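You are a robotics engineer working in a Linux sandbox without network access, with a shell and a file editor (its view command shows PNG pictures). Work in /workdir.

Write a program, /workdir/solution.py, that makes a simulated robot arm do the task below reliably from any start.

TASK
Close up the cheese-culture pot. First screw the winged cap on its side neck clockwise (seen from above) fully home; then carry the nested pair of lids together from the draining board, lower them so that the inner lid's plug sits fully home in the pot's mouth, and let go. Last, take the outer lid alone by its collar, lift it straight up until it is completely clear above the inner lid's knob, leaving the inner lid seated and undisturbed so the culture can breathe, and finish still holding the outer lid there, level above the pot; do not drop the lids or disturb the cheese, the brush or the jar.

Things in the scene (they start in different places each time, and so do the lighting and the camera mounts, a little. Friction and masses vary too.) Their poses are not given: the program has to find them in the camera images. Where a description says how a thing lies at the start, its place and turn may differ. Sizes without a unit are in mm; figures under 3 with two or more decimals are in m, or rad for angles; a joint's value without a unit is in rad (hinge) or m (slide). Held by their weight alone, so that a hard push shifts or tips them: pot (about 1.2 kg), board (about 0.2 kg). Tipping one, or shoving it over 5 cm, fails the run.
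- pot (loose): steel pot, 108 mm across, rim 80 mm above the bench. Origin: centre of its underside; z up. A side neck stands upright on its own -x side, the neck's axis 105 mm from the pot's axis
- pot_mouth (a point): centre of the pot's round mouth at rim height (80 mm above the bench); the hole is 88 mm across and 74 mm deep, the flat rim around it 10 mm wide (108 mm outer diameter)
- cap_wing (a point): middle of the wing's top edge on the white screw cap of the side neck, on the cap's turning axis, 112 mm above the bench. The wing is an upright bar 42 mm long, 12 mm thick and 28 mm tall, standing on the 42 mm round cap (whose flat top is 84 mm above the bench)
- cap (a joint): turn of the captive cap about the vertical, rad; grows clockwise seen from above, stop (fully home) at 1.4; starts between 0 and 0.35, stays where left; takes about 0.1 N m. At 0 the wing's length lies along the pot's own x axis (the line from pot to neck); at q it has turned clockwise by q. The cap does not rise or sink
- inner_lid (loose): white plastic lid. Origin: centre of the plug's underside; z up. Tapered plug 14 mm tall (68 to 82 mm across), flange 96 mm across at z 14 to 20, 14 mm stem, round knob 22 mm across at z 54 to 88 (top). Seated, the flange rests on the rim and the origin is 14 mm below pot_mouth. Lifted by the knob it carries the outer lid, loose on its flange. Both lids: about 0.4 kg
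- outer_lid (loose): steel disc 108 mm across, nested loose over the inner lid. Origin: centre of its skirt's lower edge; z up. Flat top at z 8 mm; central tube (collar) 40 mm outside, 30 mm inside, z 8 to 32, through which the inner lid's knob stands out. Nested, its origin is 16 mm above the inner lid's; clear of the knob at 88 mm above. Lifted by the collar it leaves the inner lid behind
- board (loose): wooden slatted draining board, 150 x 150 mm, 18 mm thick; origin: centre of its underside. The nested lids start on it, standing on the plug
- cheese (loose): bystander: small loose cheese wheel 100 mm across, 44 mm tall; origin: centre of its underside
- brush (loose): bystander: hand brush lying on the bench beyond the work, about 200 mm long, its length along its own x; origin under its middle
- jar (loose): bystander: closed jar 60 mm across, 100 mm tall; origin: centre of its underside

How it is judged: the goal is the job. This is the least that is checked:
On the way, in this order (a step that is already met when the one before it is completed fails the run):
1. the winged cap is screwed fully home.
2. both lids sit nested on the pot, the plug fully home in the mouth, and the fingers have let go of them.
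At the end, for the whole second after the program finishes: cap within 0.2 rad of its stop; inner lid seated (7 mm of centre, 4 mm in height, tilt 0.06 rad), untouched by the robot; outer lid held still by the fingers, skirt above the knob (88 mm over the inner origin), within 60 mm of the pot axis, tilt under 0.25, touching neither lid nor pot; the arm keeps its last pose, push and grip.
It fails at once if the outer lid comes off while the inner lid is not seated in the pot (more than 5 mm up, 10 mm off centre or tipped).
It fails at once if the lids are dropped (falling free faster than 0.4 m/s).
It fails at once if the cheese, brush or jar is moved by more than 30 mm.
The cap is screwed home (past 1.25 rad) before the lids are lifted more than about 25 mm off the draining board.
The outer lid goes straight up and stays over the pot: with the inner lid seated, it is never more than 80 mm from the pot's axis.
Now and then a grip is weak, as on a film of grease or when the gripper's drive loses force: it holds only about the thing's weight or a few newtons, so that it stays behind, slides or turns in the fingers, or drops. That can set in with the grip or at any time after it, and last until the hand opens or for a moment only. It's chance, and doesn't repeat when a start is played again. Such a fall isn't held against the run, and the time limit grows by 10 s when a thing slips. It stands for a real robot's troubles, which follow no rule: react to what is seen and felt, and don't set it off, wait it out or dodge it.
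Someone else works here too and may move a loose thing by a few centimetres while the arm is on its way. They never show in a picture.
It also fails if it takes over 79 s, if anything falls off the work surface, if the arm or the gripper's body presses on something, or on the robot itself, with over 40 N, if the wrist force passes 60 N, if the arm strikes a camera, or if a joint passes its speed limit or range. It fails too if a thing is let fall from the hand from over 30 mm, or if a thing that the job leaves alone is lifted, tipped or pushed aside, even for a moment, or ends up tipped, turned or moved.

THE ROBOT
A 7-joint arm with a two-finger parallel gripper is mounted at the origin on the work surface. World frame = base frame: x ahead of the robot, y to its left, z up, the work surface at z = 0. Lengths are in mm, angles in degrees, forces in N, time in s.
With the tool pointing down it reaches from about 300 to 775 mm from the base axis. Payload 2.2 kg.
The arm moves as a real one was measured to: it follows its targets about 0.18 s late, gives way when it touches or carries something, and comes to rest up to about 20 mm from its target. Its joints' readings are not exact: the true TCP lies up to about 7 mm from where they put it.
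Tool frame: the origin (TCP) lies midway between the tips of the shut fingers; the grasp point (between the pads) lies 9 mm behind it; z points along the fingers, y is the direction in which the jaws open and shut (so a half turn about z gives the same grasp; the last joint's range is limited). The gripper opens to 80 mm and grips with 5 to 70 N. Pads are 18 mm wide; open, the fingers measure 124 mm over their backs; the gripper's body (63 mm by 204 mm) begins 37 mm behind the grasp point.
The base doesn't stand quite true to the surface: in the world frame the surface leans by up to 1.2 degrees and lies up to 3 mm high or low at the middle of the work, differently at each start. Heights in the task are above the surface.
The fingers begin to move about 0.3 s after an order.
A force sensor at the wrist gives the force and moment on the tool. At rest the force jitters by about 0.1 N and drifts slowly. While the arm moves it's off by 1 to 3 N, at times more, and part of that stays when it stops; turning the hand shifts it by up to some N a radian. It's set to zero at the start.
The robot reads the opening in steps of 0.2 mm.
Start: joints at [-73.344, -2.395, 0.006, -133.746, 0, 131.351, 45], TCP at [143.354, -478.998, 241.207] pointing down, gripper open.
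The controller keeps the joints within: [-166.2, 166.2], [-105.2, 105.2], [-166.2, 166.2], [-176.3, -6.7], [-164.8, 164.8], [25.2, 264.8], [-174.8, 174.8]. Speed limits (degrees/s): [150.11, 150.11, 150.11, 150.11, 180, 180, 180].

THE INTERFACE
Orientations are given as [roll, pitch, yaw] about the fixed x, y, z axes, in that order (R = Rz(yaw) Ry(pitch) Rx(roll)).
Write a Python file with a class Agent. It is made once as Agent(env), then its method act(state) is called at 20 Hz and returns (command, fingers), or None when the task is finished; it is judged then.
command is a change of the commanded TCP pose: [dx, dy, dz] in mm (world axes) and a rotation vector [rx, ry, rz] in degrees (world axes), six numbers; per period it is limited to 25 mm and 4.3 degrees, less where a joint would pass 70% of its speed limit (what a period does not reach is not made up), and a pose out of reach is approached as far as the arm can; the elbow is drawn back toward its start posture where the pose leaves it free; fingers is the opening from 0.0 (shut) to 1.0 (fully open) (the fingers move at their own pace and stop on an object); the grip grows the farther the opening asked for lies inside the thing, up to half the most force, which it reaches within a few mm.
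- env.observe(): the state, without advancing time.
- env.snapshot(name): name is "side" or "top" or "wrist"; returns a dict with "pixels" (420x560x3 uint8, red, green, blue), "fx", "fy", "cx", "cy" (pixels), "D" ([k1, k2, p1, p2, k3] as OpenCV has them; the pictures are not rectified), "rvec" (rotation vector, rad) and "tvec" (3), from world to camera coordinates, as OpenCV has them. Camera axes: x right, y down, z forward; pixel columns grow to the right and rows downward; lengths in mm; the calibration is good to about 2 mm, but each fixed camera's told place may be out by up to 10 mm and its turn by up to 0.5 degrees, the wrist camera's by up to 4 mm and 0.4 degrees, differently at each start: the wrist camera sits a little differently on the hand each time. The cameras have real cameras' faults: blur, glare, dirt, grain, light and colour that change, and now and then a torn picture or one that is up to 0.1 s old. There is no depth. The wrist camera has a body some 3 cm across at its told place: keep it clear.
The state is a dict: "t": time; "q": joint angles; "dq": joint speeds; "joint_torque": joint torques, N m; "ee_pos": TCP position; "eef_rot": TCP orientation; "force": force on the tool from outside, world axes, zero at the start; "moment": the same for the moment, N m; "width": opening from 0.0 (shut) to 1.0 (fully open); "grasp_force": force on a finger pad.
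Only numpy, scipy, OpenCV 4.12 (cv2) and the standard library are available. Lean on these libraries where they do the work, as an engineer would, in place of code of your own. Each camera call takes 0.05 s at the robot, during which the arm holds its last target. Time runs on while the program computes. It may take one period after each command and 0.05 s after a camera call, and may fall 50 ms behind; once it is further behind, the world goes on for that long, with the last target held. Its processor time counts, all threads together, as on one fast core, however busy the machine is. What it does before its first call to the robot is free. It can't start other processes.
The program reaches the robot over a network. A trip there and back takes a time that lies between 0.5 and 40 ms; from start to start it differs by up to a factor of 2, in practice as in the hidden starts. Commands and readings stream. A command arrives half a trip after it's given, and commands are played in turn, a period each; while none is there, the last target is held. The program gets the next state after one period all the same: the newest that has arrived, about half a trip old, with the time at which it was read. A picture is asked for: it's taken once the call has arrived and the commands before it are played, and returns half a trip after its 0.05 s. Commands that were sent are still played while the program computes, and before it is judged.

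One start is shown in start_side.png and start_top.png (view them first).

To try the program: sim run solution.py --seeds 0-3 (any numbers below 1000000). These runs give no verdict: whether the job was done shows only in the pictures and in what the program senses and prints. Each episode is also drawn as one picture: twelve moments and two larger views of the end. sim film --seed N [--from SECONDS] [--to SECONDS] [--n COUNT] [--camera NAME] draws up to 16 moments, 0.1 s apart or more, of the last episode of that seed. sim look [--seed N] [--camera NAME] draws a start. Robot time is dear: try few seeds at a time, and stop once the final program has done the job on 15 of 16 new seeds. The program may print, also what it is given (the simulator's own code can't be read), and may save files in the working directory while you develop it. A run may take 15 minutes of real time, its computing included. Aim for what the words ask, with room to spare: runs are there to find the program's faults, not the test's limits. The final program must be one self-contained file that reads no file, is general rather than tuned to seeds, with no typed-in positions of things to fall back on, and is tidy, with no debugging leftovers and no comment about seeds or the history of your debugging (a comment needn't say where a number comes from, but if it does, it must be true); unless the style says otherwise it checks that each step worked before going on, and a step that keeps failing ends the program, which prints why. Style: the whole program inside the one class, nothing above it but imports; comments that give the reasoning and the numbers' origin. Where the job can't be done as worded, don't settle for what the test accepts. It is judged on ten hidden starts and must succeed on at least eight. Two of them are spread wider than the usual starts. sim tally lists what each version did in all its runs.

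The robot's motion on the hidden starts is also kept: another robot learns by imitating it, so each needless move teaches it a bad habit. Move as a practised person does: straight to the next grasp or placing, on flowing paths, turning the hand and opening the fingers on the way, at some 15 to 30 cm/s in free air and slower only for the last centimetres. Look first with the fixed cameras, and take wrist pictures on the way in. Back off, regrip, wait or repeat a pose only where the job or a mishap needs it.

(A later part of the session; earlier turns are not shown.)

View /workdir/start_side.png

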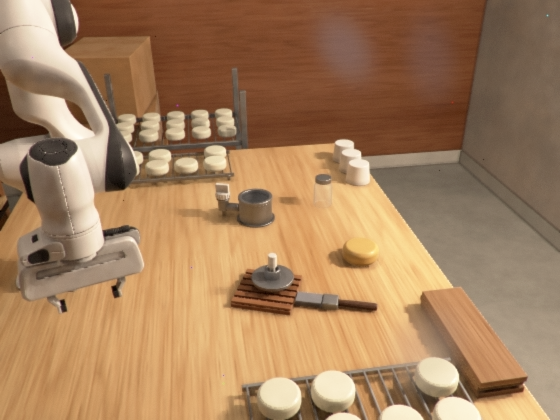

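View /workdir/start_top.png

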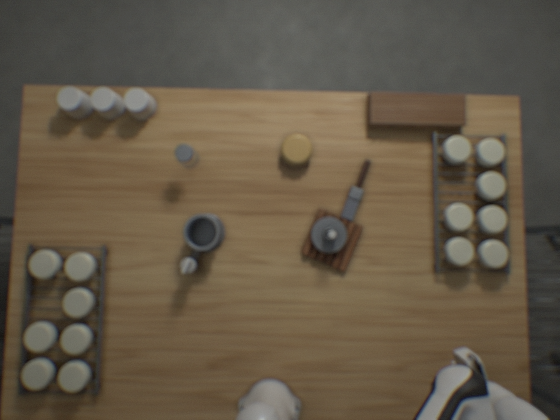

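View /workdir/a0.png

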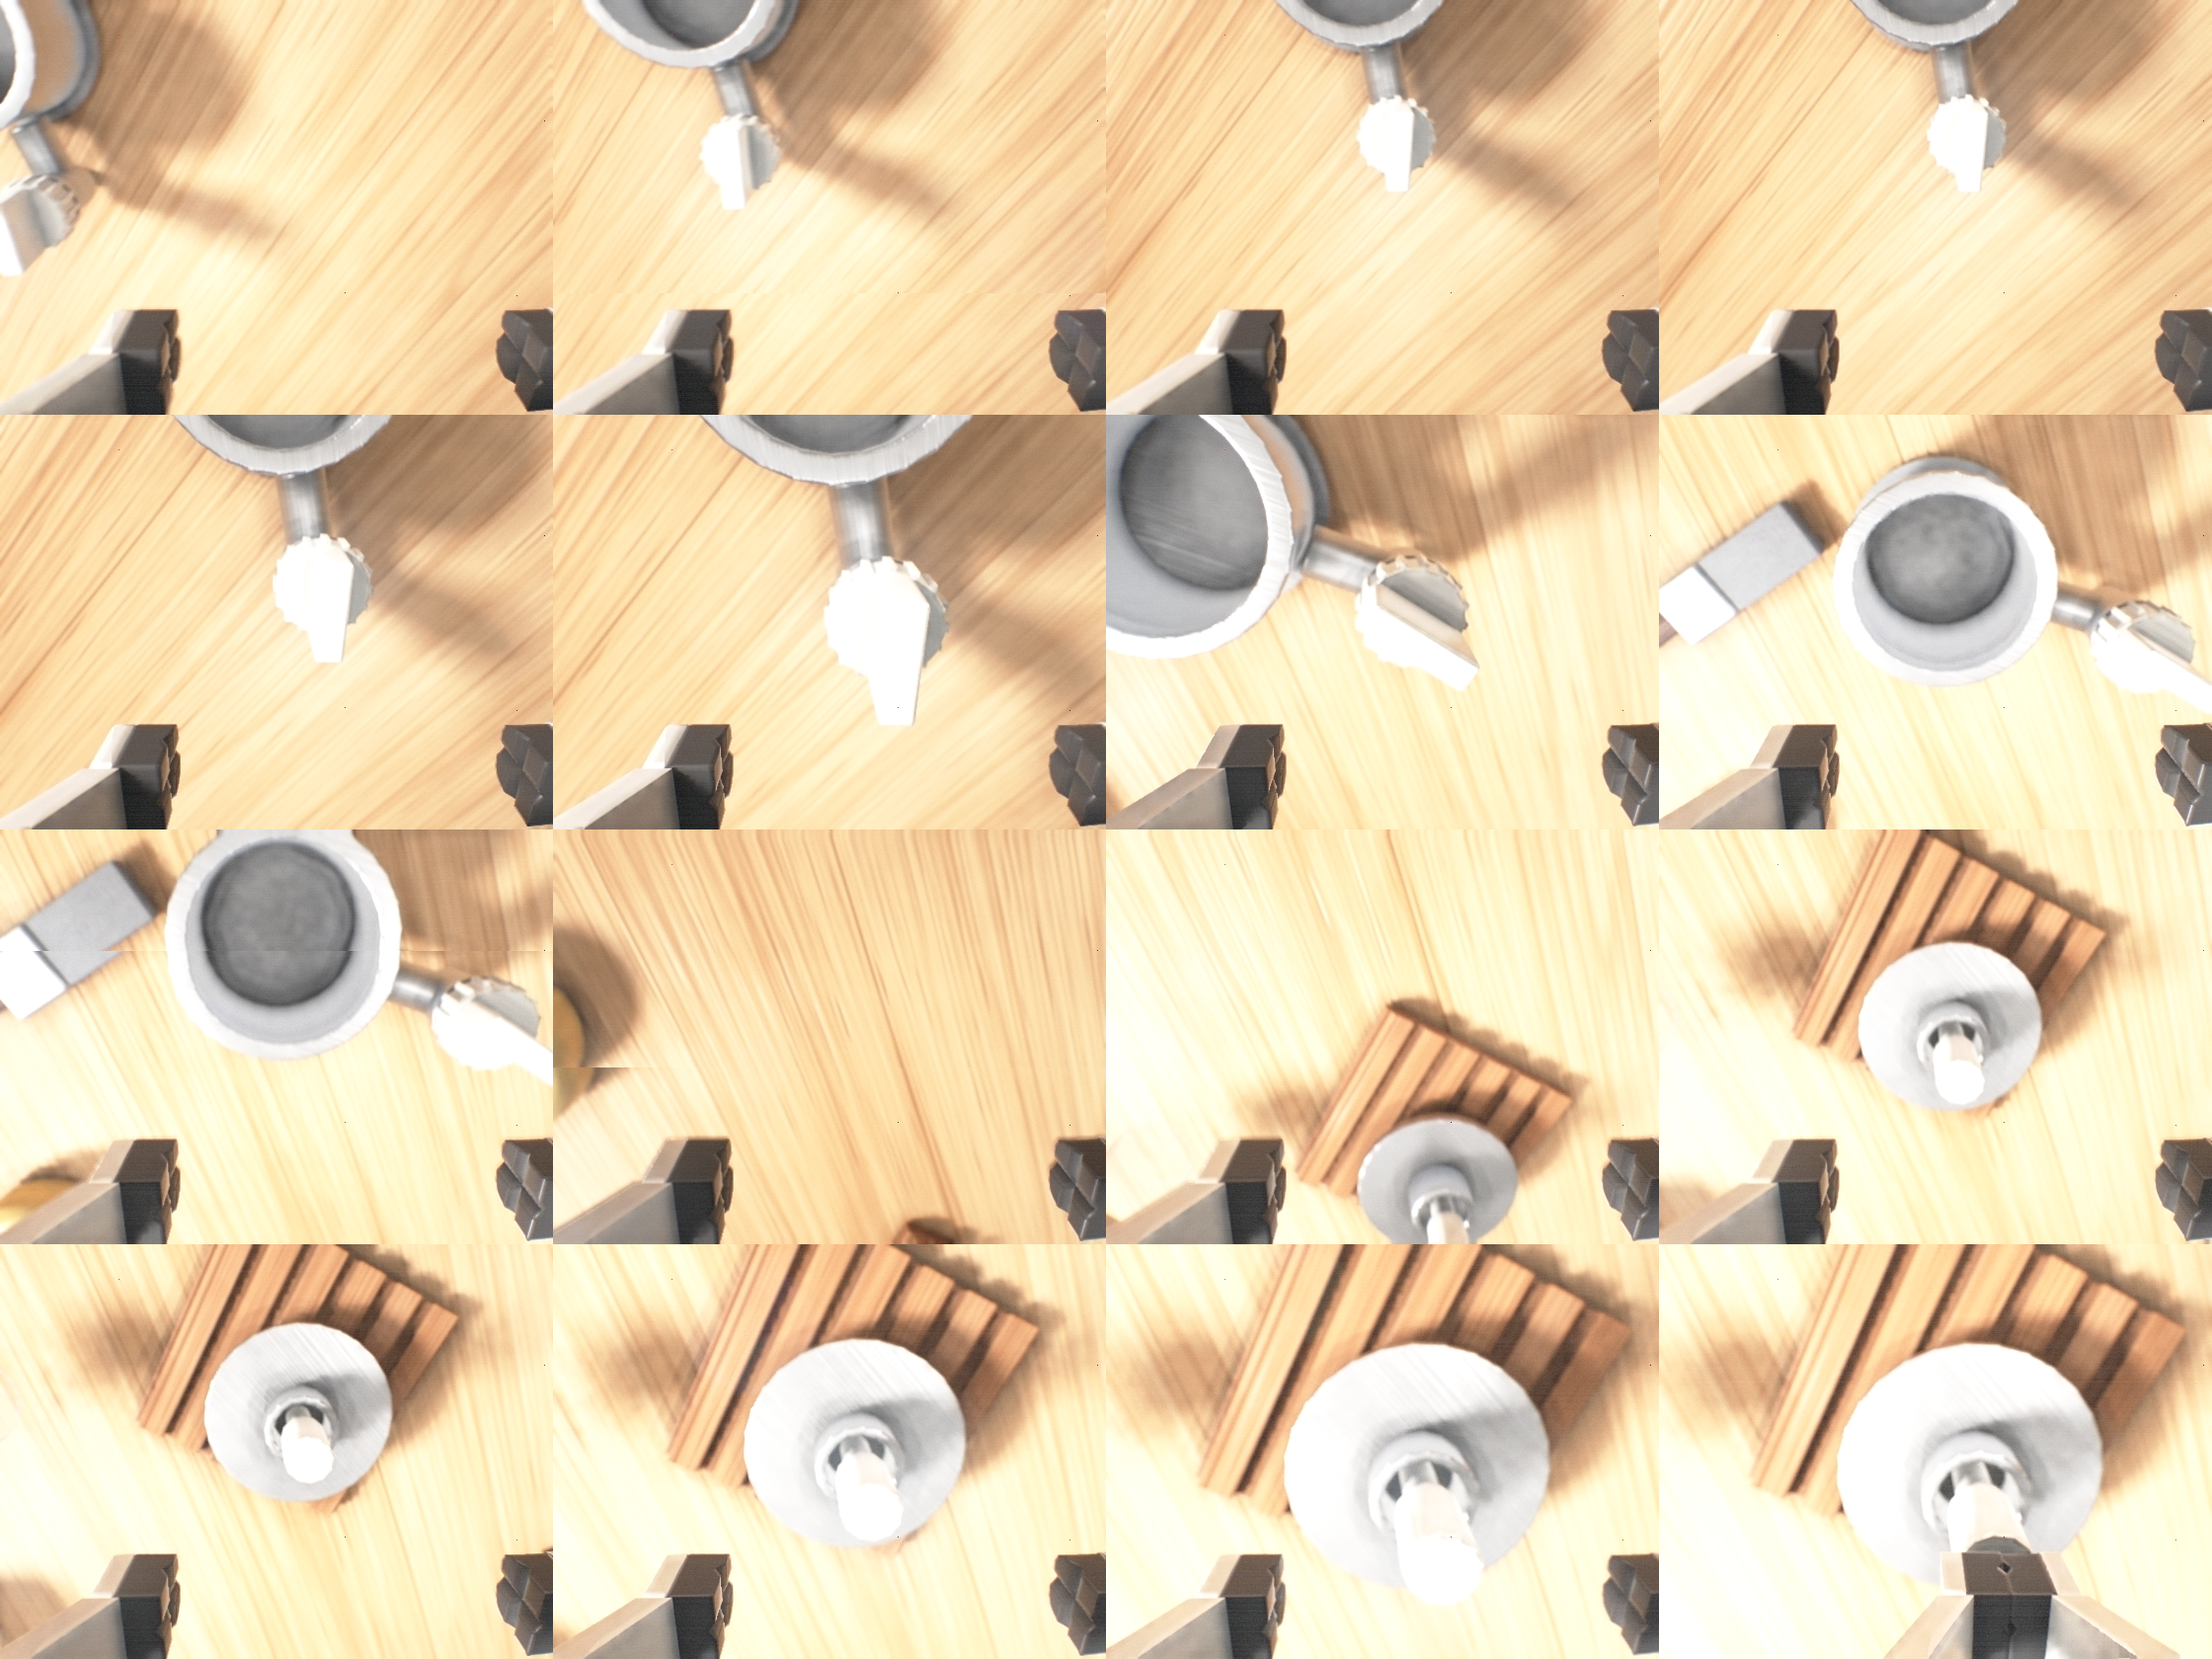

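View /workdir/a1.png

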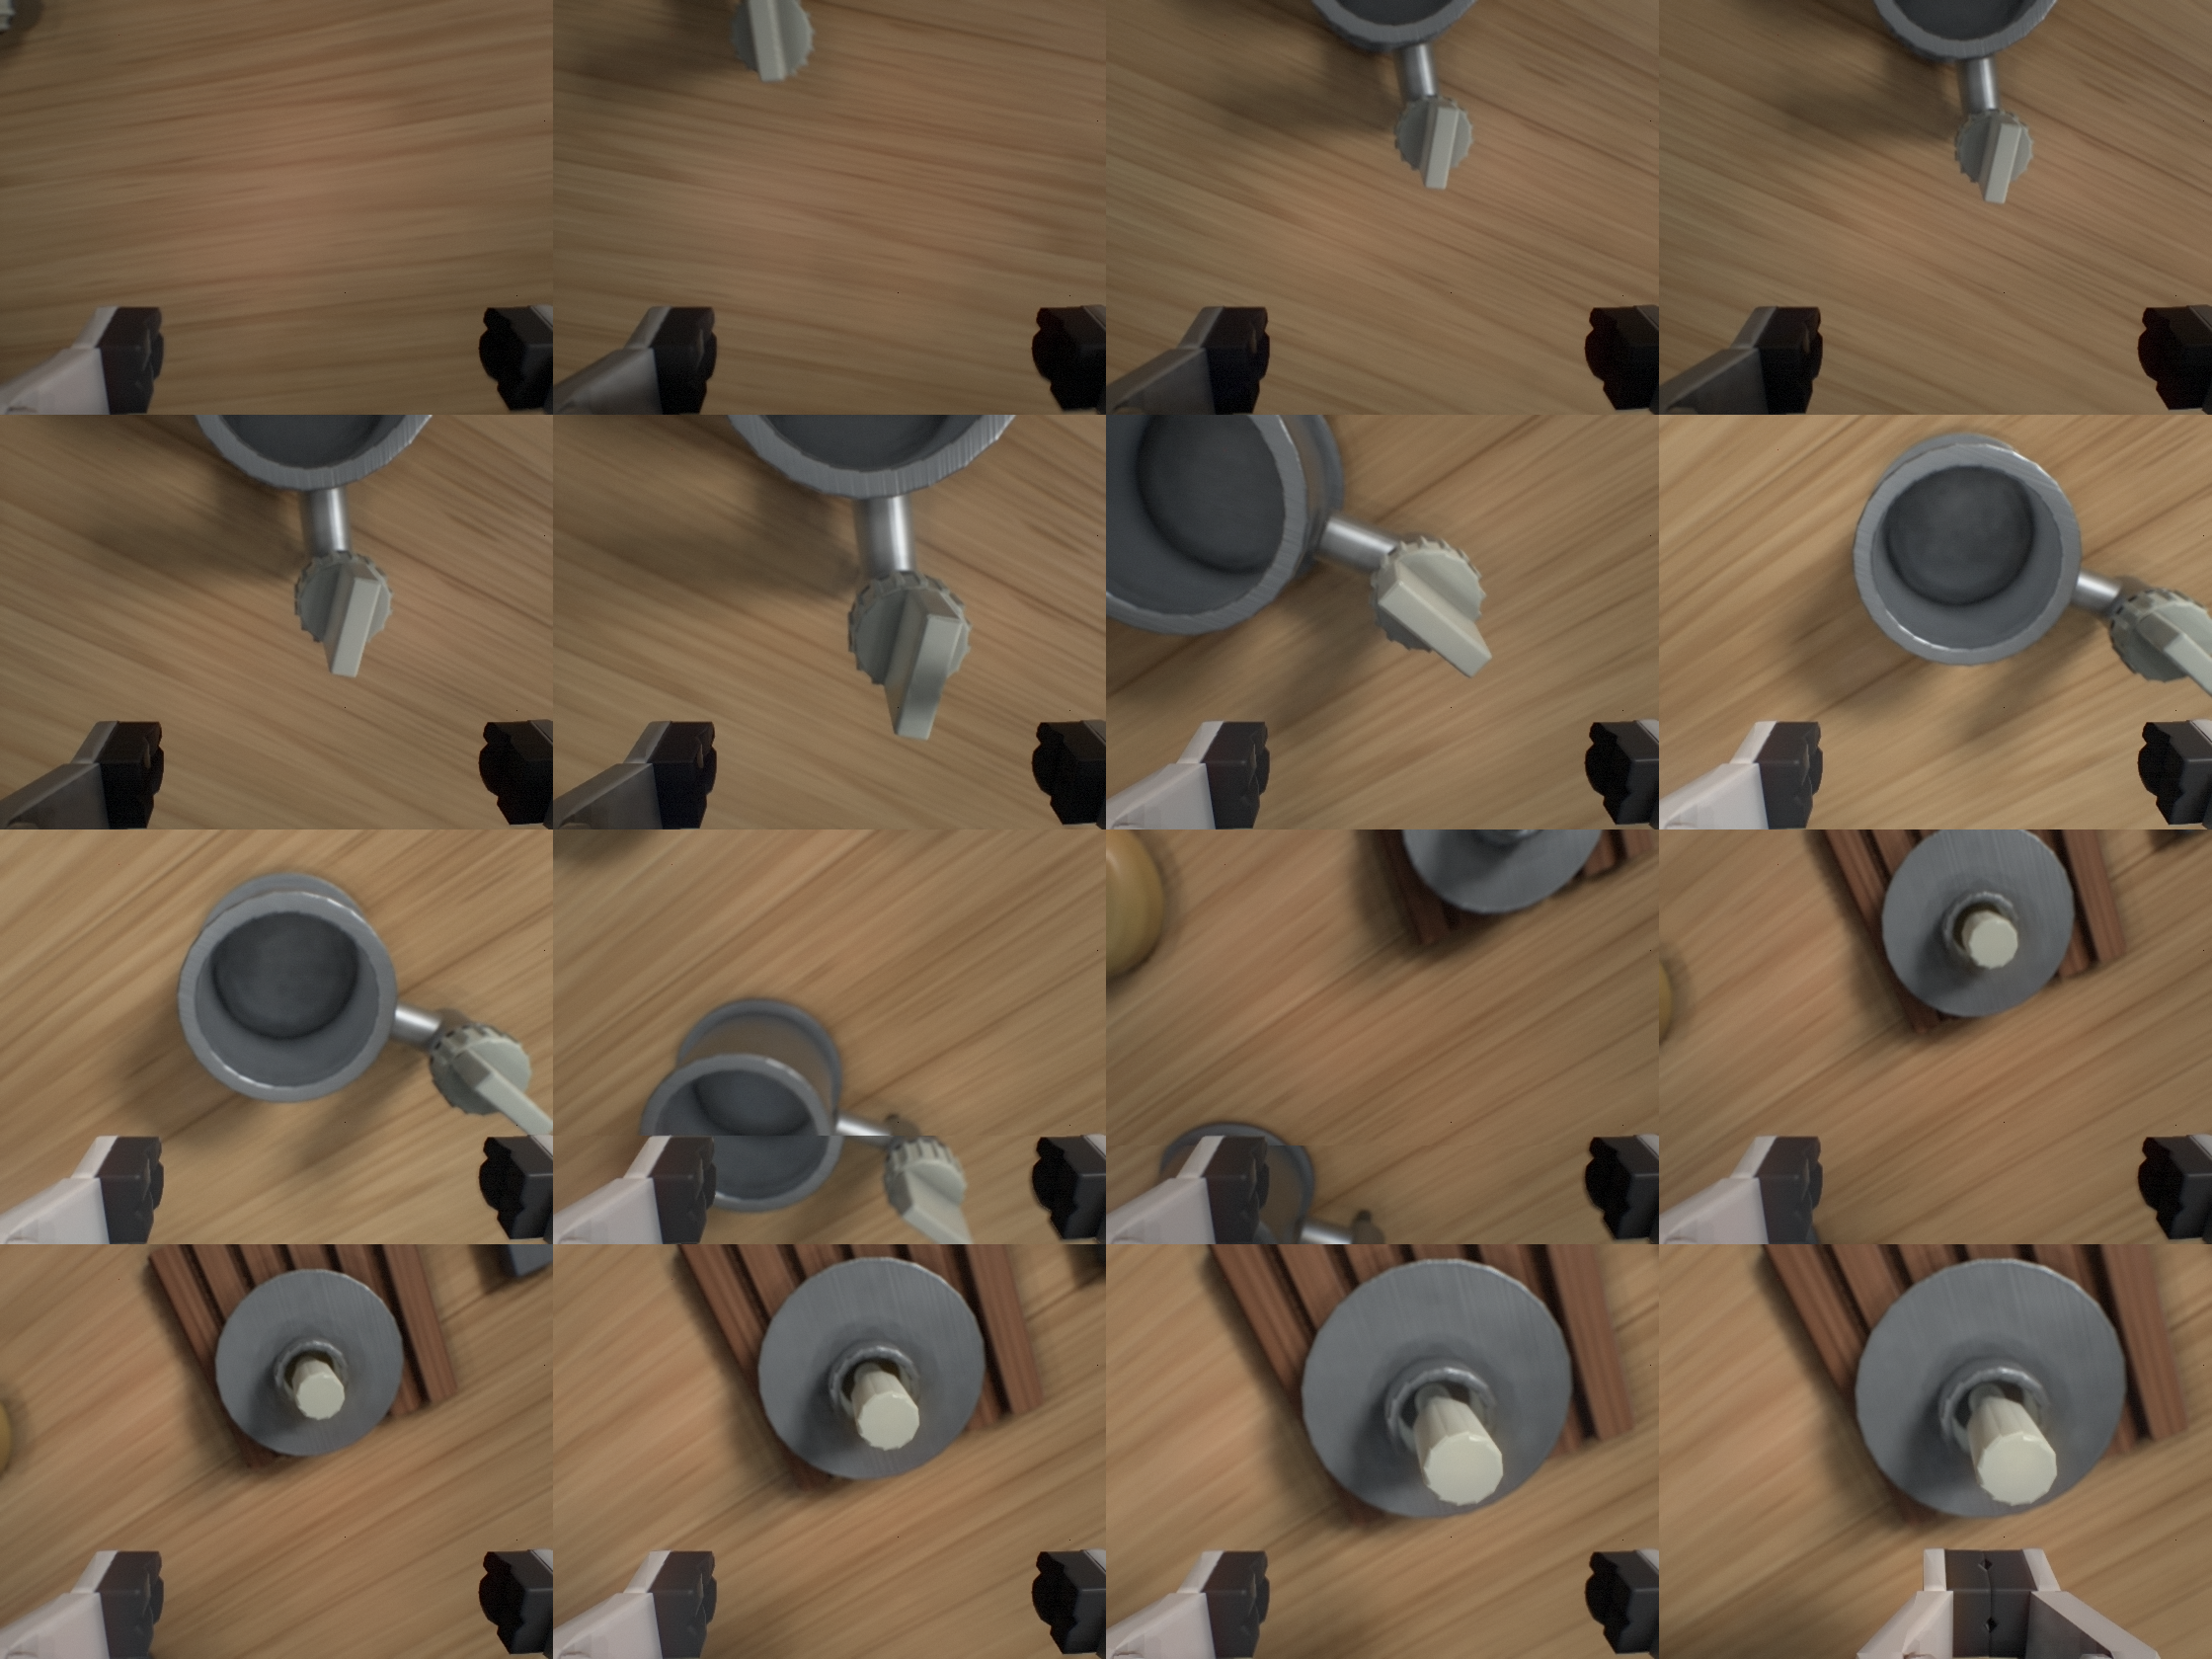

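```bash
cd /workdir; cat > kin.py <<'E'
import numpy as np
from scipy.spatial.transform import Rotation as Rot
DH=[(0,333,0),(0,0,-90),(0,316,90),(82.5,0,90),(-82.5,384,-90),(0,0,90),(88,0,90)]
def fk(q,tool=107+112.4):
    T=np.eye(4);Z=[];O=[];Ts=[]
    for (a,d,al),t in zip(DH,np.radians(q)):
        ca,sa=np.cos(np.radians(al)),np.sin(np.radians(al));c,s=np.cos(t),np.sin(t)
        T=T@np.array([[c,-s,0,a],[s*ca,c*ca,-sa,-d*sa],[s*sa,c*sa,ca,d*ca],[0,0,0,1]]);Z.append(T[:3,2]);O.append(T[:3,3]);Ts.append(T)
    p=T[:3,3]+tool*T[:3,2];Z=np.array(Z);O=np.array(O)
    R=T[:3,:3]@Rot.from_euler('z',-45,degrees=True).as_matrix()
    return p,R,np.vstack([np.cross(Z,p-O).T,Z.T]),Ts
E
cat > id1.py <<'E'
import pickle,numpy as np
from kin import *
np.set_printoptions(precision=2,suppress=True,linewidth=220)
for k in (0,1):
    log,pics,c=pickle.load(open(f'/workdir/d/p1_{k}.pkl','rb'))
    st=log[0][0];p,R,J,_=fk(st['q']);print(p-st['ee_pos'],Rot.from_matrix(R).as_euler('xyz',degrees=True),st['eef_rot'])
    q0=np.array([-73.344,-2.395,0.006,-133.746,0,131.351,45]);qd=q0.copy()
    for i,(st,pc,y) in enumerate(log):
        Rc=Rot.from_euler('xyz',[180,0,y],degrees=True)
        for _ in range(3):
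            p,R,J,_=fk(qd);e=np.r_[pc-p,(Rc*Rot.from_matrix(R).inv()).as_rotvec()]
            Ji=np.linalg.pinv(J); qd=qd+np.degrees(Ji@e)+.05*(np.eye(7)-Ji@J)@(q0-qd)
        if i%5==0 and k==1: print('%.2f'%st['t'],qd-st['q'],st['dq'].round(1),st['joint_torque'],st['q'][2].round(1))
for tag,p,a,b in pics:
    Rc=Rot.from_rotvec(p['rvec']).inv();C=-Rc.apply(p['tvec'])
    o=[Rot.from_euler('xyz',s['eef_rot'],degrees=True).inv().apply(C-s['ee_pos']) for s in (a,b)]
    print(tag,round(a['t'],3),round(b['t'],3),o,(Rot.from_euler('xyz',b['eef_rot'],degrees=True).inv()*Rc).as_rotvec(degrees=True))
E
python3 id1.py
```

```text
[-0.   0.  -0.2] [180.     0.17 -73.34] [180.     0.17 -73.34]
[-0.   0.  -0.2] [180.     0.17 -73.34] [180.     0.17 -73.34]
0.00 [ 0.02 -0.15  0.02 -0.19  0.    0.21 -0.04] [-0.  0.  0.  0.  0.  0.  0.] [  0.44 -26.98   0.42  21.17   0.47   2.39  -0.02] 0.0
0.46 [ 0.74 -1.79  0.67 -2.14  0.06  0.56 -1.4 ] [ 0.8 -0.  -0.1 -1.   0.  -0.  -0. ] [  1.54 -27.51   1.6   20.73   0.35   2.37  -0.35] 0.0
0.71 [ 1.76 -5.14  1.63 -5.38  0.39  1.18 -3.62] [ 6.1 -3.9  4.1 -7.9 -0.  -0.  -7.1] [  1.94 -29.83   2.06  20.65   0.42   2.73  -0.58] 0.5
1.02 [ 2.81 -6.92  2.17 -6.97  1.23  1.54 -5.01] [  9.1 -13.9   5.5 -15.6   0.    1.  -13.2] [  2.08 -27.36   2.06  20.32   0.85   2.77  -0.57] 2.0
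1.27 [ 4.45 -7.73  2.75 -7.35  2.52  1.32 -5.82] [ 18.2 -19.5   9.2 -21.1   3.8   1.2 -14.9] [  1.62 -24.46   1.31  20.49   1.3    2.78  -0.58] 3.9
1.58 [ 5.75 -6.44  2.99 -5.66  3.16  0.89 -5.61] [ 19.5 -15.2   7.2 -15.4   7.2  -0.  -18.2] [  2.31 -20.64   1.4   20.46   1.27   2.73  -0.58] 6.5
1.83 [ 6.91 -5.12  3.64 -4.    3.38  0.64 -5.15] [ 32.  -14.   12.2 -12.9   8.4  -0.  -11.7] [  1.18 -18.2   -0.22  20.67   1.27   2.66  -0.56] 9.0
2.14 [ 5.92 -1.89  4.13 -1.12  3.33  0.74 -4.9 ] [ 26.6  -4.3   8.3  -3.6   6.9  -0.  -13.9] [  1.83 -15.81  -0.26  20.91   1.26   2.72  -0.55] 12.2
2.39 [ 3.96  0.78  5.45  1.36  3.02  0.92 -4.93] [32.5  0.  11.7  0.   3.9  3.  -6.7] [  0.63 -14.73  -1.68  21.77   1.24   2.85  -0.55] 14.8
2.71 [-0.03  4.17  6.78  4.45  2.68  0.49 -5.07] [ 19.7   4.8   5.8   6.1   0.    1.8 -10.4] [  1.3  -12.71  -1.52  23.13   1.15   2.94  -0.54] 17.5
2.96 [-3.88  4.95  8.85  5.24  1.88  0.21 -4.81] [20.9 15.7  6.  14.1  0.   2.  -5.9] [  0.2  -14.43  -2.42  22.53   0.26   2.88  -0.54] 19.1
3.27 [-8.09  3.08 10.7   4.02  1.24 -0.08 -4.02] [10.8 11.7  0.  10.5 -4.   0.5 -5.9] [  0.8  -17.19  -1.62  22.68  -0.45   2.9   -0.5 ] 20.0
3.52 [-11.26   1.1   11.91   2.3    2.18  -0.13  -3.73] [ 8.8  8.5 -0.   7.7 -3.9  0.1  0. ] [ -0.03 -18.83  -2.96  22.26  -0.38   2.84  -0.5 ] 20.0
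3.84 [-13.33  -0.22  13.08   1.26   3.01  -0.15  -3.8 ] [ 5.   0.8 -6.1  0.3 -1.7  0.  -0.1] [  0.45 -19.57  -2.59  22.5   -0.41   2.82  -0.52] 19.2
4.09 [-14.91  -0.3   14.84   1.25   3.43  -0.15  -3.83] [ 6.1  0.2 -6.2  0.  -1.3  0.   0. ] [  0.49 -19.67  -2.34  22.45  -0.4    2.79  -0.41] 17.6
4.34 [-16.45  -0.37  16.38   1.25   3.77  -0.15  -3.85] [ 5.6  0.3 -5.7  0.  -1.2 -0.   0. ] [  0.43 -19.9   -2.27  22.45  -0.41   2.82  -0.3 ] 16.1
4.59 [-17.8   -0.45  17.78   1.25   4.07  -0.15  -3.85] [ 5.1  0.3 -5.3 -0.  -1.1  0.   0. ] [  0.45 -20.14  -2.12  22.46  -0.4    2.83  -0.21] 14.7
4.84 [-19.02  -0.52  19.04   1.25   4.33  -0.15  -3.85] [ 4.6  0.3 -4.7  0.  -1.  -0.  -0. ] [  0.45 -20.32  -2.01  22.46  -0.4    2.83  -0.13] 13.5
5.16 [-20.72   1.73  20.98   0.21   3.39   2.97  -2.89] [ 3.1  1.9 -3.1 -0.  -1.2  2.6  0. ] [  0.43 -19.6   -1.93  21.46  -0.43   2.91  -0.03] 12.3
5.41 [-22.83   3.46  23.17  -0.84   1.4    5.1   -0.95] [ 3.1 15.2 -3.4 -3.2 -3.2 18.1 -0. ] [  0.36 -20.18  -1.66  19.24  -0.45   2.8    0.24] 11.4
5.66 [-24.33   0.    24.76  -0.16   1.78   1.38  -0.69] [ 3.2 12.6 -3.7 -1.  -1.9 10.6 -0. ] [  0.55 -24.75  -1.07  20.19  -0.43   2.89   0.37] 10.6
5.91 [-25.46  -1.15  25.94  -0.14   2.01   0.55  -0.72] [ 3.5  0.1 -3.2 -0.  -0.2  0.2  0. ] [  0.46 -24.43  -1.    19.7   -0.48   2.83   0.39] 9.7
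6.16 [-26.41  -1.15  26.85  -0.14   2.08   0.54  -0.74] [ 3.   0.  -3.   0.  -0.2 -0.  -0. ] [  0.41 -24.49  -1.02  19.71  -0.48   2.84   0.42] 8.9
6.47 [-27.63   0.52  28.    -0.48   0.7    2.29   0.34] [ 1.9 -0.  -1.9  0.  -0.4  0.3  0. ] [  0.44 -24.06  -1.01  19.36  -0.49   2.89   0.45] 8.1
6.72 [-29.37   3.89  29.33  -0.68  -3.26   4.7    3.33] [ 2.3  8.4 -2.4 -3.5 -2.3 13.3  1.4] [  0.41 -22.25  -0.94  17.91  -0.51   2.81   0.52] 7.6
6.97 [-30.89   1.89  30.69  -0.09  -4.09   1.91   3.98] [ 2.2 13.3 -2.6 -0.6 -1.8 12.1  1.1] [  0.44 -25.77  -0.66  18.37  -0.5    2.86   0.5 ] 6.9
7.22 [-31.89   0.3   31.75  -0.08  -4.01   0.65   3.96] [ 2.1  0.  -2.1  0.   0.  -0.   0. ] [  0.49 -26.26  -0.51  18.27  -0.52   2.88   0.5 ] 6.4
7.47 [-32.64   0.3   32.45  -0.08  -4.03   0.62   3.97] [ 2.   0.  -1.9 -0.   0.  -0.1 -0. ] [  0.41 -26.26  -0.59  18.23  -0.49   2.85   0.52] 5.9
7.78 [-33.31   0.66  33.06   0.3   -4.46   0.51   4.27] [ 1.1  0.1 -1.  -0.   0.   0.1  0. ] [  0.41 -26.24  -0.6   18.46  -0.49   2.87   0.5 ] 5.3
8.03 [-33.73   0.67  33.49   0.3   -4.47   0.46   4.28] [ 1.5  0.  -1.5 -0.   0.   0.   0. ] [  0.44 -26.2   -0.59  18.68  -0.49   2.86   0.5 ] 5.0
8.28 [-34.15   0.67  33.91   0.3   -4.48   0.46   4.28] [ 1.4  0.  -1.4  0.  -0.  -0.  -0. ] [  0.43 -26.22  -0.6   18.68  -0.47   2.86   0.5 ] 4.6
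8.53 [-34.55   1.03  34.26   0.68  -4.9    0.31   4.57] [ 1.3  0.  -1.3 -0.   0.   0.3 -0. ] [  0.43 -26.12  -0.61  19.11  -0.48   2.86   0.49] 4.3
8.78 [-34.9    1.03  34.61   0.68  -4.9    0.29   4.58] [ 1.2 -0.  -1.2 -0.   0.  -0.  -0. ] [  0.43 -26.15  -0.61  19.12  -0.45   2.86   0.5 ] 4.0
9.03 [-35.     1.06  35.08   0.71  -4.95   0.28   4.99] [ 1.1 -0.  -1.1 -0.   0.  -0.  -0. ] [  0.43 -26.16  -0.61  19.12  -0.44   2.86   0.49] 3.7
9.28 [-35.45   1.06  35.21   0.71  -4.96   0.28   4.7 ] [ 2.  -0.  -0.5 -0.  -0.   0.1  1.2] [  0.23 -26.15  -0.81  19.16  -0.42   2.86   0.51] 3.6
9.53 [-35.77   1.06  35.43   0.71  -4.96   0.28   4.62] [ 0.7  0.  -1.1  0.  -0.   0.   0. ] [  0.41 -26.17  -0.63  19.15  -0.42   2.86   0.49] 3.3
9.78 [-35.91   0.49  35.71   0.73  -4.23  -0.18   4.1 ] [ 0.9 -0.  -0.8  0.4  0.  -0.   0. ] [  0.45 -26.87  -0.6   19.47  -0.39   2.72   0.47] 3.1
10.03 [-36.07   0.49  35.85   0.64  -4.23  -0.18   4.09] [ 0.8 -0.  -0.8  0.1 -0.   0.   0. ] [  0.41 -26.8   -0.64  19.32  -0.38   2.67   0.48] 2.9
10.28 [-36.23  -0.23  36.13  -0.12  -3.39   0.03   3.51] [ 0.8 -0.  -0.7 -0.  -0.   0.  -0. ] [  0.42 -26.81  -0.64  19.34  -0.37   2.68   0.48] 2.7
10.53 [-36.27  -0.23  36.16  -0.12  -3.38   0.03   3.5 ] [ 0.7 -0.  -0.7 -0.  -0.  -0.  -0. ] [  0.42 -26.99  -0.64  18.39  -0.34   2.59   0.49] 2.5
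10.78 [-36.37  -0.23  36.26  -0.12  -3.37   0.03   3.5 ] [ 0.6  0.  -0.6  0.   0.   0.   0. ] [  0.42 -26.99  -0.64  18.38  -0.33   2.59   0.48] 2.4
11.03 [-36.42  -0.36  36.32  -0.11  -3.22  -0.07   5.59] [ 0.5 -0.  -0.6 -0.1 -0.   0.   0.1] [  0.39 -27.01  -0.67  18.39  -0.31   2.58   0.53] 2.2
11.28 [-36.26  -0.97  36.21  -0.07  -2.46  -0.58  13.2 ] [ 0.8 -0.  -0.9 -0.  -0.  -0.1 29.4] [  0.37 -27.51  -0.71  18.68  -0.28   2.51   0.67] 2.0
11.53 [-36.23  -1.8   36.21   0.01  -1.44  -1.33  17.61] [ 0.9 -0.8 -0.9 -0.  -0.   0.  57.7] [  0.32 -28.25  -0.75  19.13  -0.34   2.3    0.64] 1.8
11.78 [-36.38  -2.19  36.41   0.1   -0.49  -2.09  17.27] [ 0.2 -2.5 -0.6 -0.  -0.   0.  67.1] [  0.33 -27.9   -0.75  19.01  -0.39   1.76   0.58] 1.6
12.03 [-36.6   -2.11  36.71   0.17   0.14  -2.19  12.23] [ 0.  -2.7 -0.3  0.  -0.1 -2.5 56.4] [  0.35 -27.62  -0.7   19.27  -0.39   1.77   0.48] 1.5
12.28 [-36.73  -1.7   36.9    0.18   0.27  -1.78   3.71] [-0.  -1.3 -0.2  0.  -0.  -1.3 25.2] [  0.32 -27.31  -0.7   19.34  -0.37   1.78   0.38] 1.4
12.53 [-36.78  -1.58  37.03   0.18   0.27  -1.67   1.16] [-0.  -0.  -0.3 -0.   0.  -0.   2.3] [  0.34 -27.36  -0.69  19.37  -0.25   1.79   0.49] 1.3
12.84 [-36.72  -1.28  37.19   0.66  -0.07  -1.9    1.41] [ 0.  -0.  -0.1 -0.  -0.   0.   0.1] [  0.42 -27.36  -0.69  19.37  -0.25   1.78   0.51] 1.3
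13.09 [-35.72   1.63  37.48   4.83  -3.16  -3.86   5.13] [ 3.3  0.  -0.   5.1 -0.  -4.3  3.8] [  1.02 -27.04   0.32  21.03  -0.3    1.86   0.54] 1.3
13.34 [-34.01   5.76  36.46   8.46  -7.19  -4.87   8.54] [  7.    5.1   2.1  20.1  -0.  -12.9   9.4] [  0.74 -25.39   1.03  21.15  -0.4    1.86   0.52] 1.4
13.59 [-31.77   6.59  33.79   8.06  -9.47  -4.54   9.34] [  6.   14.6   2.7  26.4  -1.1 -12.    9.4] [  0.23 -28.01   0.58  21.24  -0.41   1.82   0.5 ] 2.1
13.84 [-31.14   3.79  31.94   3.58  -9.35  -2.68   7.97] [ 3.3 10.7  0.4 16.3 -0.4 -6.5  3.9] [ -0.22 -31.06   0.35  21.1   -0.38   1.77   0.5 ] 2.5
14.09 [-30.83   2.33  31.34   1.71  -9.13  -2.01   7.54] [ 0.1  1.4  0.1  1.3 -0.  -0.2 -0. ] [  0.13 -32.11   0.33  21.87  -0.35   1.8    0.51] 2.5
14.41 [-30.72   2.32  31.     1.78  -9.09  -2.02   7.26] [-0. -0. -0.  0. -0. -0.  0.] [  0.3  -31.97   0.11  21.98  -0.33   1.8    0.49] 2.5
14.66 [-31.79   3.13  29.89   2.98  -9.36  -2.46   5.03] [-0.   0.3 -3.   1.5 -0.  -0.8 -0. ] [ -1.46 -31.73  -1.41  22.22  -0.34   1.82   0.15] 2.4
14.97 [-32.56   4.2   29.46   4.36  -9.8   -2.92   2.39] [ -8.8   5.2  -6.5   8.4   0.   -3.  -12.7] [ -1.17 -32.21  -0.48  21.96  -0.21   1.78  -0.49] 0.5
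15.22 [-32.04   5.67  27.9    6.74 -10.53  -3.87   1.21] [-11.3   8.2  -6.4  13.1   0.   -4.6 -18.1] [ -2.58 -33.31  -1.93  22.67   0.2    1.84  -0.51] -0.9
15.53 [-28.8    5.94  26.73   7.31 -11.1   -4.14   3.  ] [-15.1  14.   -5.4  21.4  -0.   -7.5 -19.3] [  0.76 -35.83   0.79  21.95   0.84   1.73  -0.44] -3.0
15.78 [-26.63   7.17  24.56   9.86 -11.3   -5.2    2.31] [-12.6  14.8  -3.2  24.1  -0.   -9.3 -16.4] [ -2.68 -37.76  -2.36  23.42   1.36   1.83  -0.49] -3.9
16.10 [-22.16   5.89  22.81   8.21 -11.64  -4.54   4.22] [-13.6  17.5  -1.3  27.3   2.4 -10.  -14.3] [  0.97 -41.33   0.31  22.65   1.35   1.73  -0.45] -4.7
16.35 [-19.72   5.2   21.15   7.74 -11.53  -4.42   4.27] [-7.9 13.4 -0.  22.3  0.6 -9.1 -7.9] [ -1.41 -43.36  -1.53  23.91   1.4    1.81  -0.51] -4.8
16.67 [-17.23   2.26  20.4    3.08 -11.27  -2.55   5.61] [-3.1  6.3  0.   9.5 -0.  -3.2 -2.4] [  0.41 -45.44   0.34  23.74   1.4    1.76  -0.5 ] -4.8
16.92 [-16.86   1.54  20.1    2.09 -11.11  -2.22   5.63] [-0.   0.4  0.5  0.8  0.  -0.4 -0. ] [ -0.69 -45.61  -0.04  24.1    1.2    1.78  -0.45] -4.7
17.17 [-16.75   1.52  19.85   2.01 -11.05  -2.15   5.59] [-0.7 -0.   1.   0.1 -0.   0.   0. ] [ -1.17 -45.48  -0.07  24.07   1.     1.77  -0.4 ] -4.6
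17.42 [-16.45   1.52  19.49   2.   -11.03  -2.15   5.58] [-1.3  0.   1.4  0.1 -0.   0.  -0. ] [ -1.02 -45.54   0.09  24.1    0.83   1.78  -0.4 ] -4.2
17.67 [-16.13   1.52  19.14   1.99 -11.02  -2.15   5.58] [-1.1  0.   1.3  0.   0.   0.1  0. ] [ -0.99 -45.54   0.2   24.11   0.67   1.79  -0.38] -3.9
17.92 [-15.86   1.57  18.83   1.95 -11.03  -2.06   5.58] [-0.9 -0.   1.1 -0.  -0.   0.  -0. ] [ -1.02 -45.56   0.26  24.11   0.52   1.79  -0.36] -3.6
18.23 [-15.36   2.88  18.15   1.24 -11.39   0.02   5.8 ] [-0.8  1.7  1.   0.1 -0.  -0.   0. ] [ -1.03 -44.04   0.37  23.     0.41   2.06  -0.35] -3.3
18.48 [-14.72   3.01  17.31   0.71 -11.63   1.63   5.95] [-1.   8.9  1.   0.  -0.   7.  -0. ] [ -1.   -44.92   0.42  22.5    0.34   2.9   -0.34] -3.1
18.73 [-14.35   1.01  16.88   0.69 -11.52  -0.05   5.89] [-0.6  4.6  0.8 -0.  -0.   3.8  0. ] [ -1.   -48.49   0.44  23.78   0.26   2.94  -0.32] -2.8
18.98 [-14.15   0.74  16.63   0.68 -11.47  -0.28   5.86] [-0.6 -0.   0.6 -0.1  0.   0.2 -0. ] [ -1.01 -47.72   0.51  23.39   0.16   2.87  -0.31] -2.7
19.23 [-13.99   0.74  16.45   0.68 -11.45  -0.29   5.85] [-0.5  0.1  0.6  0.  -0.  -0.   0. ] [ -1.01 -47.73   0.56  23.4    0.07   2.88  -0.3 ] -2.5
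19.55 [-13.64   1.83  16.     0.43 -11.68   1.03   5.99] [-0.4  0.   0.5 -0.   0.   0.3 -0. ] [ -1.03 -46.44   0.61  22.64  -0.01   2.89  -0.29] -2.4
19.80 [-13.08   2.76  15.26   0.22 -11.92   2.04   6.13] [-0.5  7.1  0.6 -0.1 -0.   7.5  0. ] [ -1.02 -45.15   0.65  21.17  -0.07   2.82  -0.28] -2.2
20.05 [-12.77   0.95  14.88   0.2  -11.81   0.37   6.07] [-0.3  6.3  0.4  0.  -0.   5.4  0. ] [ -1.   -48.95   0.69  22.62  -0.11   2.92  -0.28] -2.1
20.30 [-12.63   0.43  14.71   0.2  -11.75  -0.07   6.03] [-0.3  0.1  0.3 -0.   0.   0.1 -0. ] [ -1.03 -48.47   0.72  22.4   -0.17   2.87  -0.27] -2.0
20.55 [-12.53   0.43  14.59   0.2  -11.72  -0.1    6.01] [-0.3  0.   0.3  0.   0.  -0.1 -0. ] [ -1.02 -48.48   0.74  22.41  -0.23   2.87  -0.27] -1.9
20.87 [-12.45   0.43  14.5    0.2  -11.71  -0.1    6.01] [-0.2 -0.   0.2 -0.  -0.  -0.1  0. ] [ -1.02 -48.49   0.78  22.41  -0.27   2.86  -0.25] -1.8
21.12 [-12.39   0.43  14.44   0.2  -11.71  -0.1    6.  ] [-0.2 -0.1  0.2 -0.   0.   0.   0. ] [ -1.03 -48.5    0.79  22.42  -0.31   2.87  -0.25] -1.8
21.37 [-12.34   0.43  14.37   0.2  -11.69  -0.1    6.  ] [-0.2 -0.   0.2  0.  -0.1 -0.  -0. ] [ -1.02 -48.5    0.81  22.41  -0.33   2.85  -0.25] -1.7
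21.62 [-12.29   0.43  14.32   0.2  -11.65  -0.1    6.  ] [-0.2  0.   0.2 -0.  -0.1 -0.  -0. ] [ -1.02 -48.5    0.82  22.41  -0.33   2.87  -0.24] -1.7
21.87 [-12.25   0.43  14.27   0.2  -11.62  -0.1    6.  ] [-0.2  0.   0.2 -0.  -0.1  0.  -0. ] [ -1.02 -48.51   0.85  22.41  -0.33   2.87  -0.24] -1.6
22.12 [-12.21   0.43  14.23   0.2  -11.59  -0.1    6.  ] [-0.2  0.   0.2  0.  -0.2 -0.  -0. ] [ -1.02 -48.51   0.86  22.42  -0.33   2.87  -0.23] -1.6
start 0.0 0.058 [array([ 68.13, -15.69, -93.44]), array([ 68.13, -15.7 , -93.43])] [-14.57 -14.54  89.18]
mv 0.708 0.767 [array([ 67.73, -16.61, -93.2 ]), array([ 70.87,  -9.6 , -94.76])] [-14.32 -14.56  90.15]
mv 1.267 1.333 [array([ 74.64,   1.76, -93.7 ]), array([ 80.15,  20.88, -93.92])] [-13.93 -15.43  94.33]
mv 1.833 1.892 [array([ 67.92, -18.74, -93.39]), array([ 68.62,   2.72, -93.56])] [-14.32 -15.01  91.59]
mv 2.392 2.458 [array([ 68.67, -18.46, -93.43]), array([ 63.83,   3.23, -93.32])] [-14.24 -15.23  91.84]
mv 2.958 3.025 [array([ 69.22, -17.35, -93.45]), array([ 60.33,  -4.8 , -93.39])] [-14.6  -14.79  91.08]
mv 3.525 3.592 [array([ 68.65, -16.21, -93.4 ]), array([ 64.98, -12.57, -93.76])] [-14.51 -14.6   89.79]
cap 4.892 4.958 [array([ 68.13, -15.69, -93.44]), array([ 68.16, -15.69, -93.44])] [-14.58 -14.53  89.22]
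cap 6.258 6.317 [array([ 68.13, -15.69, -93.44]), array([ 68.14, -15.71, -93.43])] [-14.57 -14.54  89.19]
cap 7.617 7.683 [array([ 68.13, -15.71, -93.43]), array([ 68.13, -15.72, -93.42])] [-14.57 -14.54  89.18]
cap 12.733 12.792 [array([ 68.14, -15.68, -93.44]), array([ 68.1 , -15.74, -93.43])] [-14.58 -14.54  89.17]
pot 14.292 14.358 [array([ 68.13, -15.69, -93.43]), array([ 68.13, -15.7 , -93.43])] [-14.58 -14.54  89.18]
mv 14.858 14.917 [array([ 68.9 , -15.16, -93.51]), array([ 62.91, -19.33, -92.96])] [-14.61 -14.57  88.99]
mv 15.417 15.483 [array([ 69.76, -14.59, -93.51]), array([ 56.59, -23.66, -92.91])] [-14.54 -14.68  89.18]
mv 15.983 16.05 [array([ 69.66, -14.63, -93.48]), array([ 57.65, -23.01, -93.34])] [-14.54 -14.54  89.15]
mv 16.55 16.617 [array([ 62.39, -19.38, -93.5 ]), array([ 57.8 , -22.36, -93.74])] [-14.52 -14.58  89.12]
lid 17.917 17.983 [array([ 68.14, -15.71, -93.44]), array([ 68.12, -15.69, -93.43])] [-14.59 -14.51  89.19]
lid 19.283 19.35 [array([ 68.14, -15.68, -93.45]), array([ 68.13, -15.68, -93.44])] [-14.58 -14.52  89.19]
lid 20.65 20.717 [array([ 68.13, -15.7 , -93.44]), array([ 68.14, -15.69, -93.44])] [-14.58 -14.53  89.18]
shut 22.217 22.275 [array([ 68.12, -15.71, -93.43]), array([ 68.13, -15.7 , -93.43])] [-14.58 -14.54  89.18]
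```

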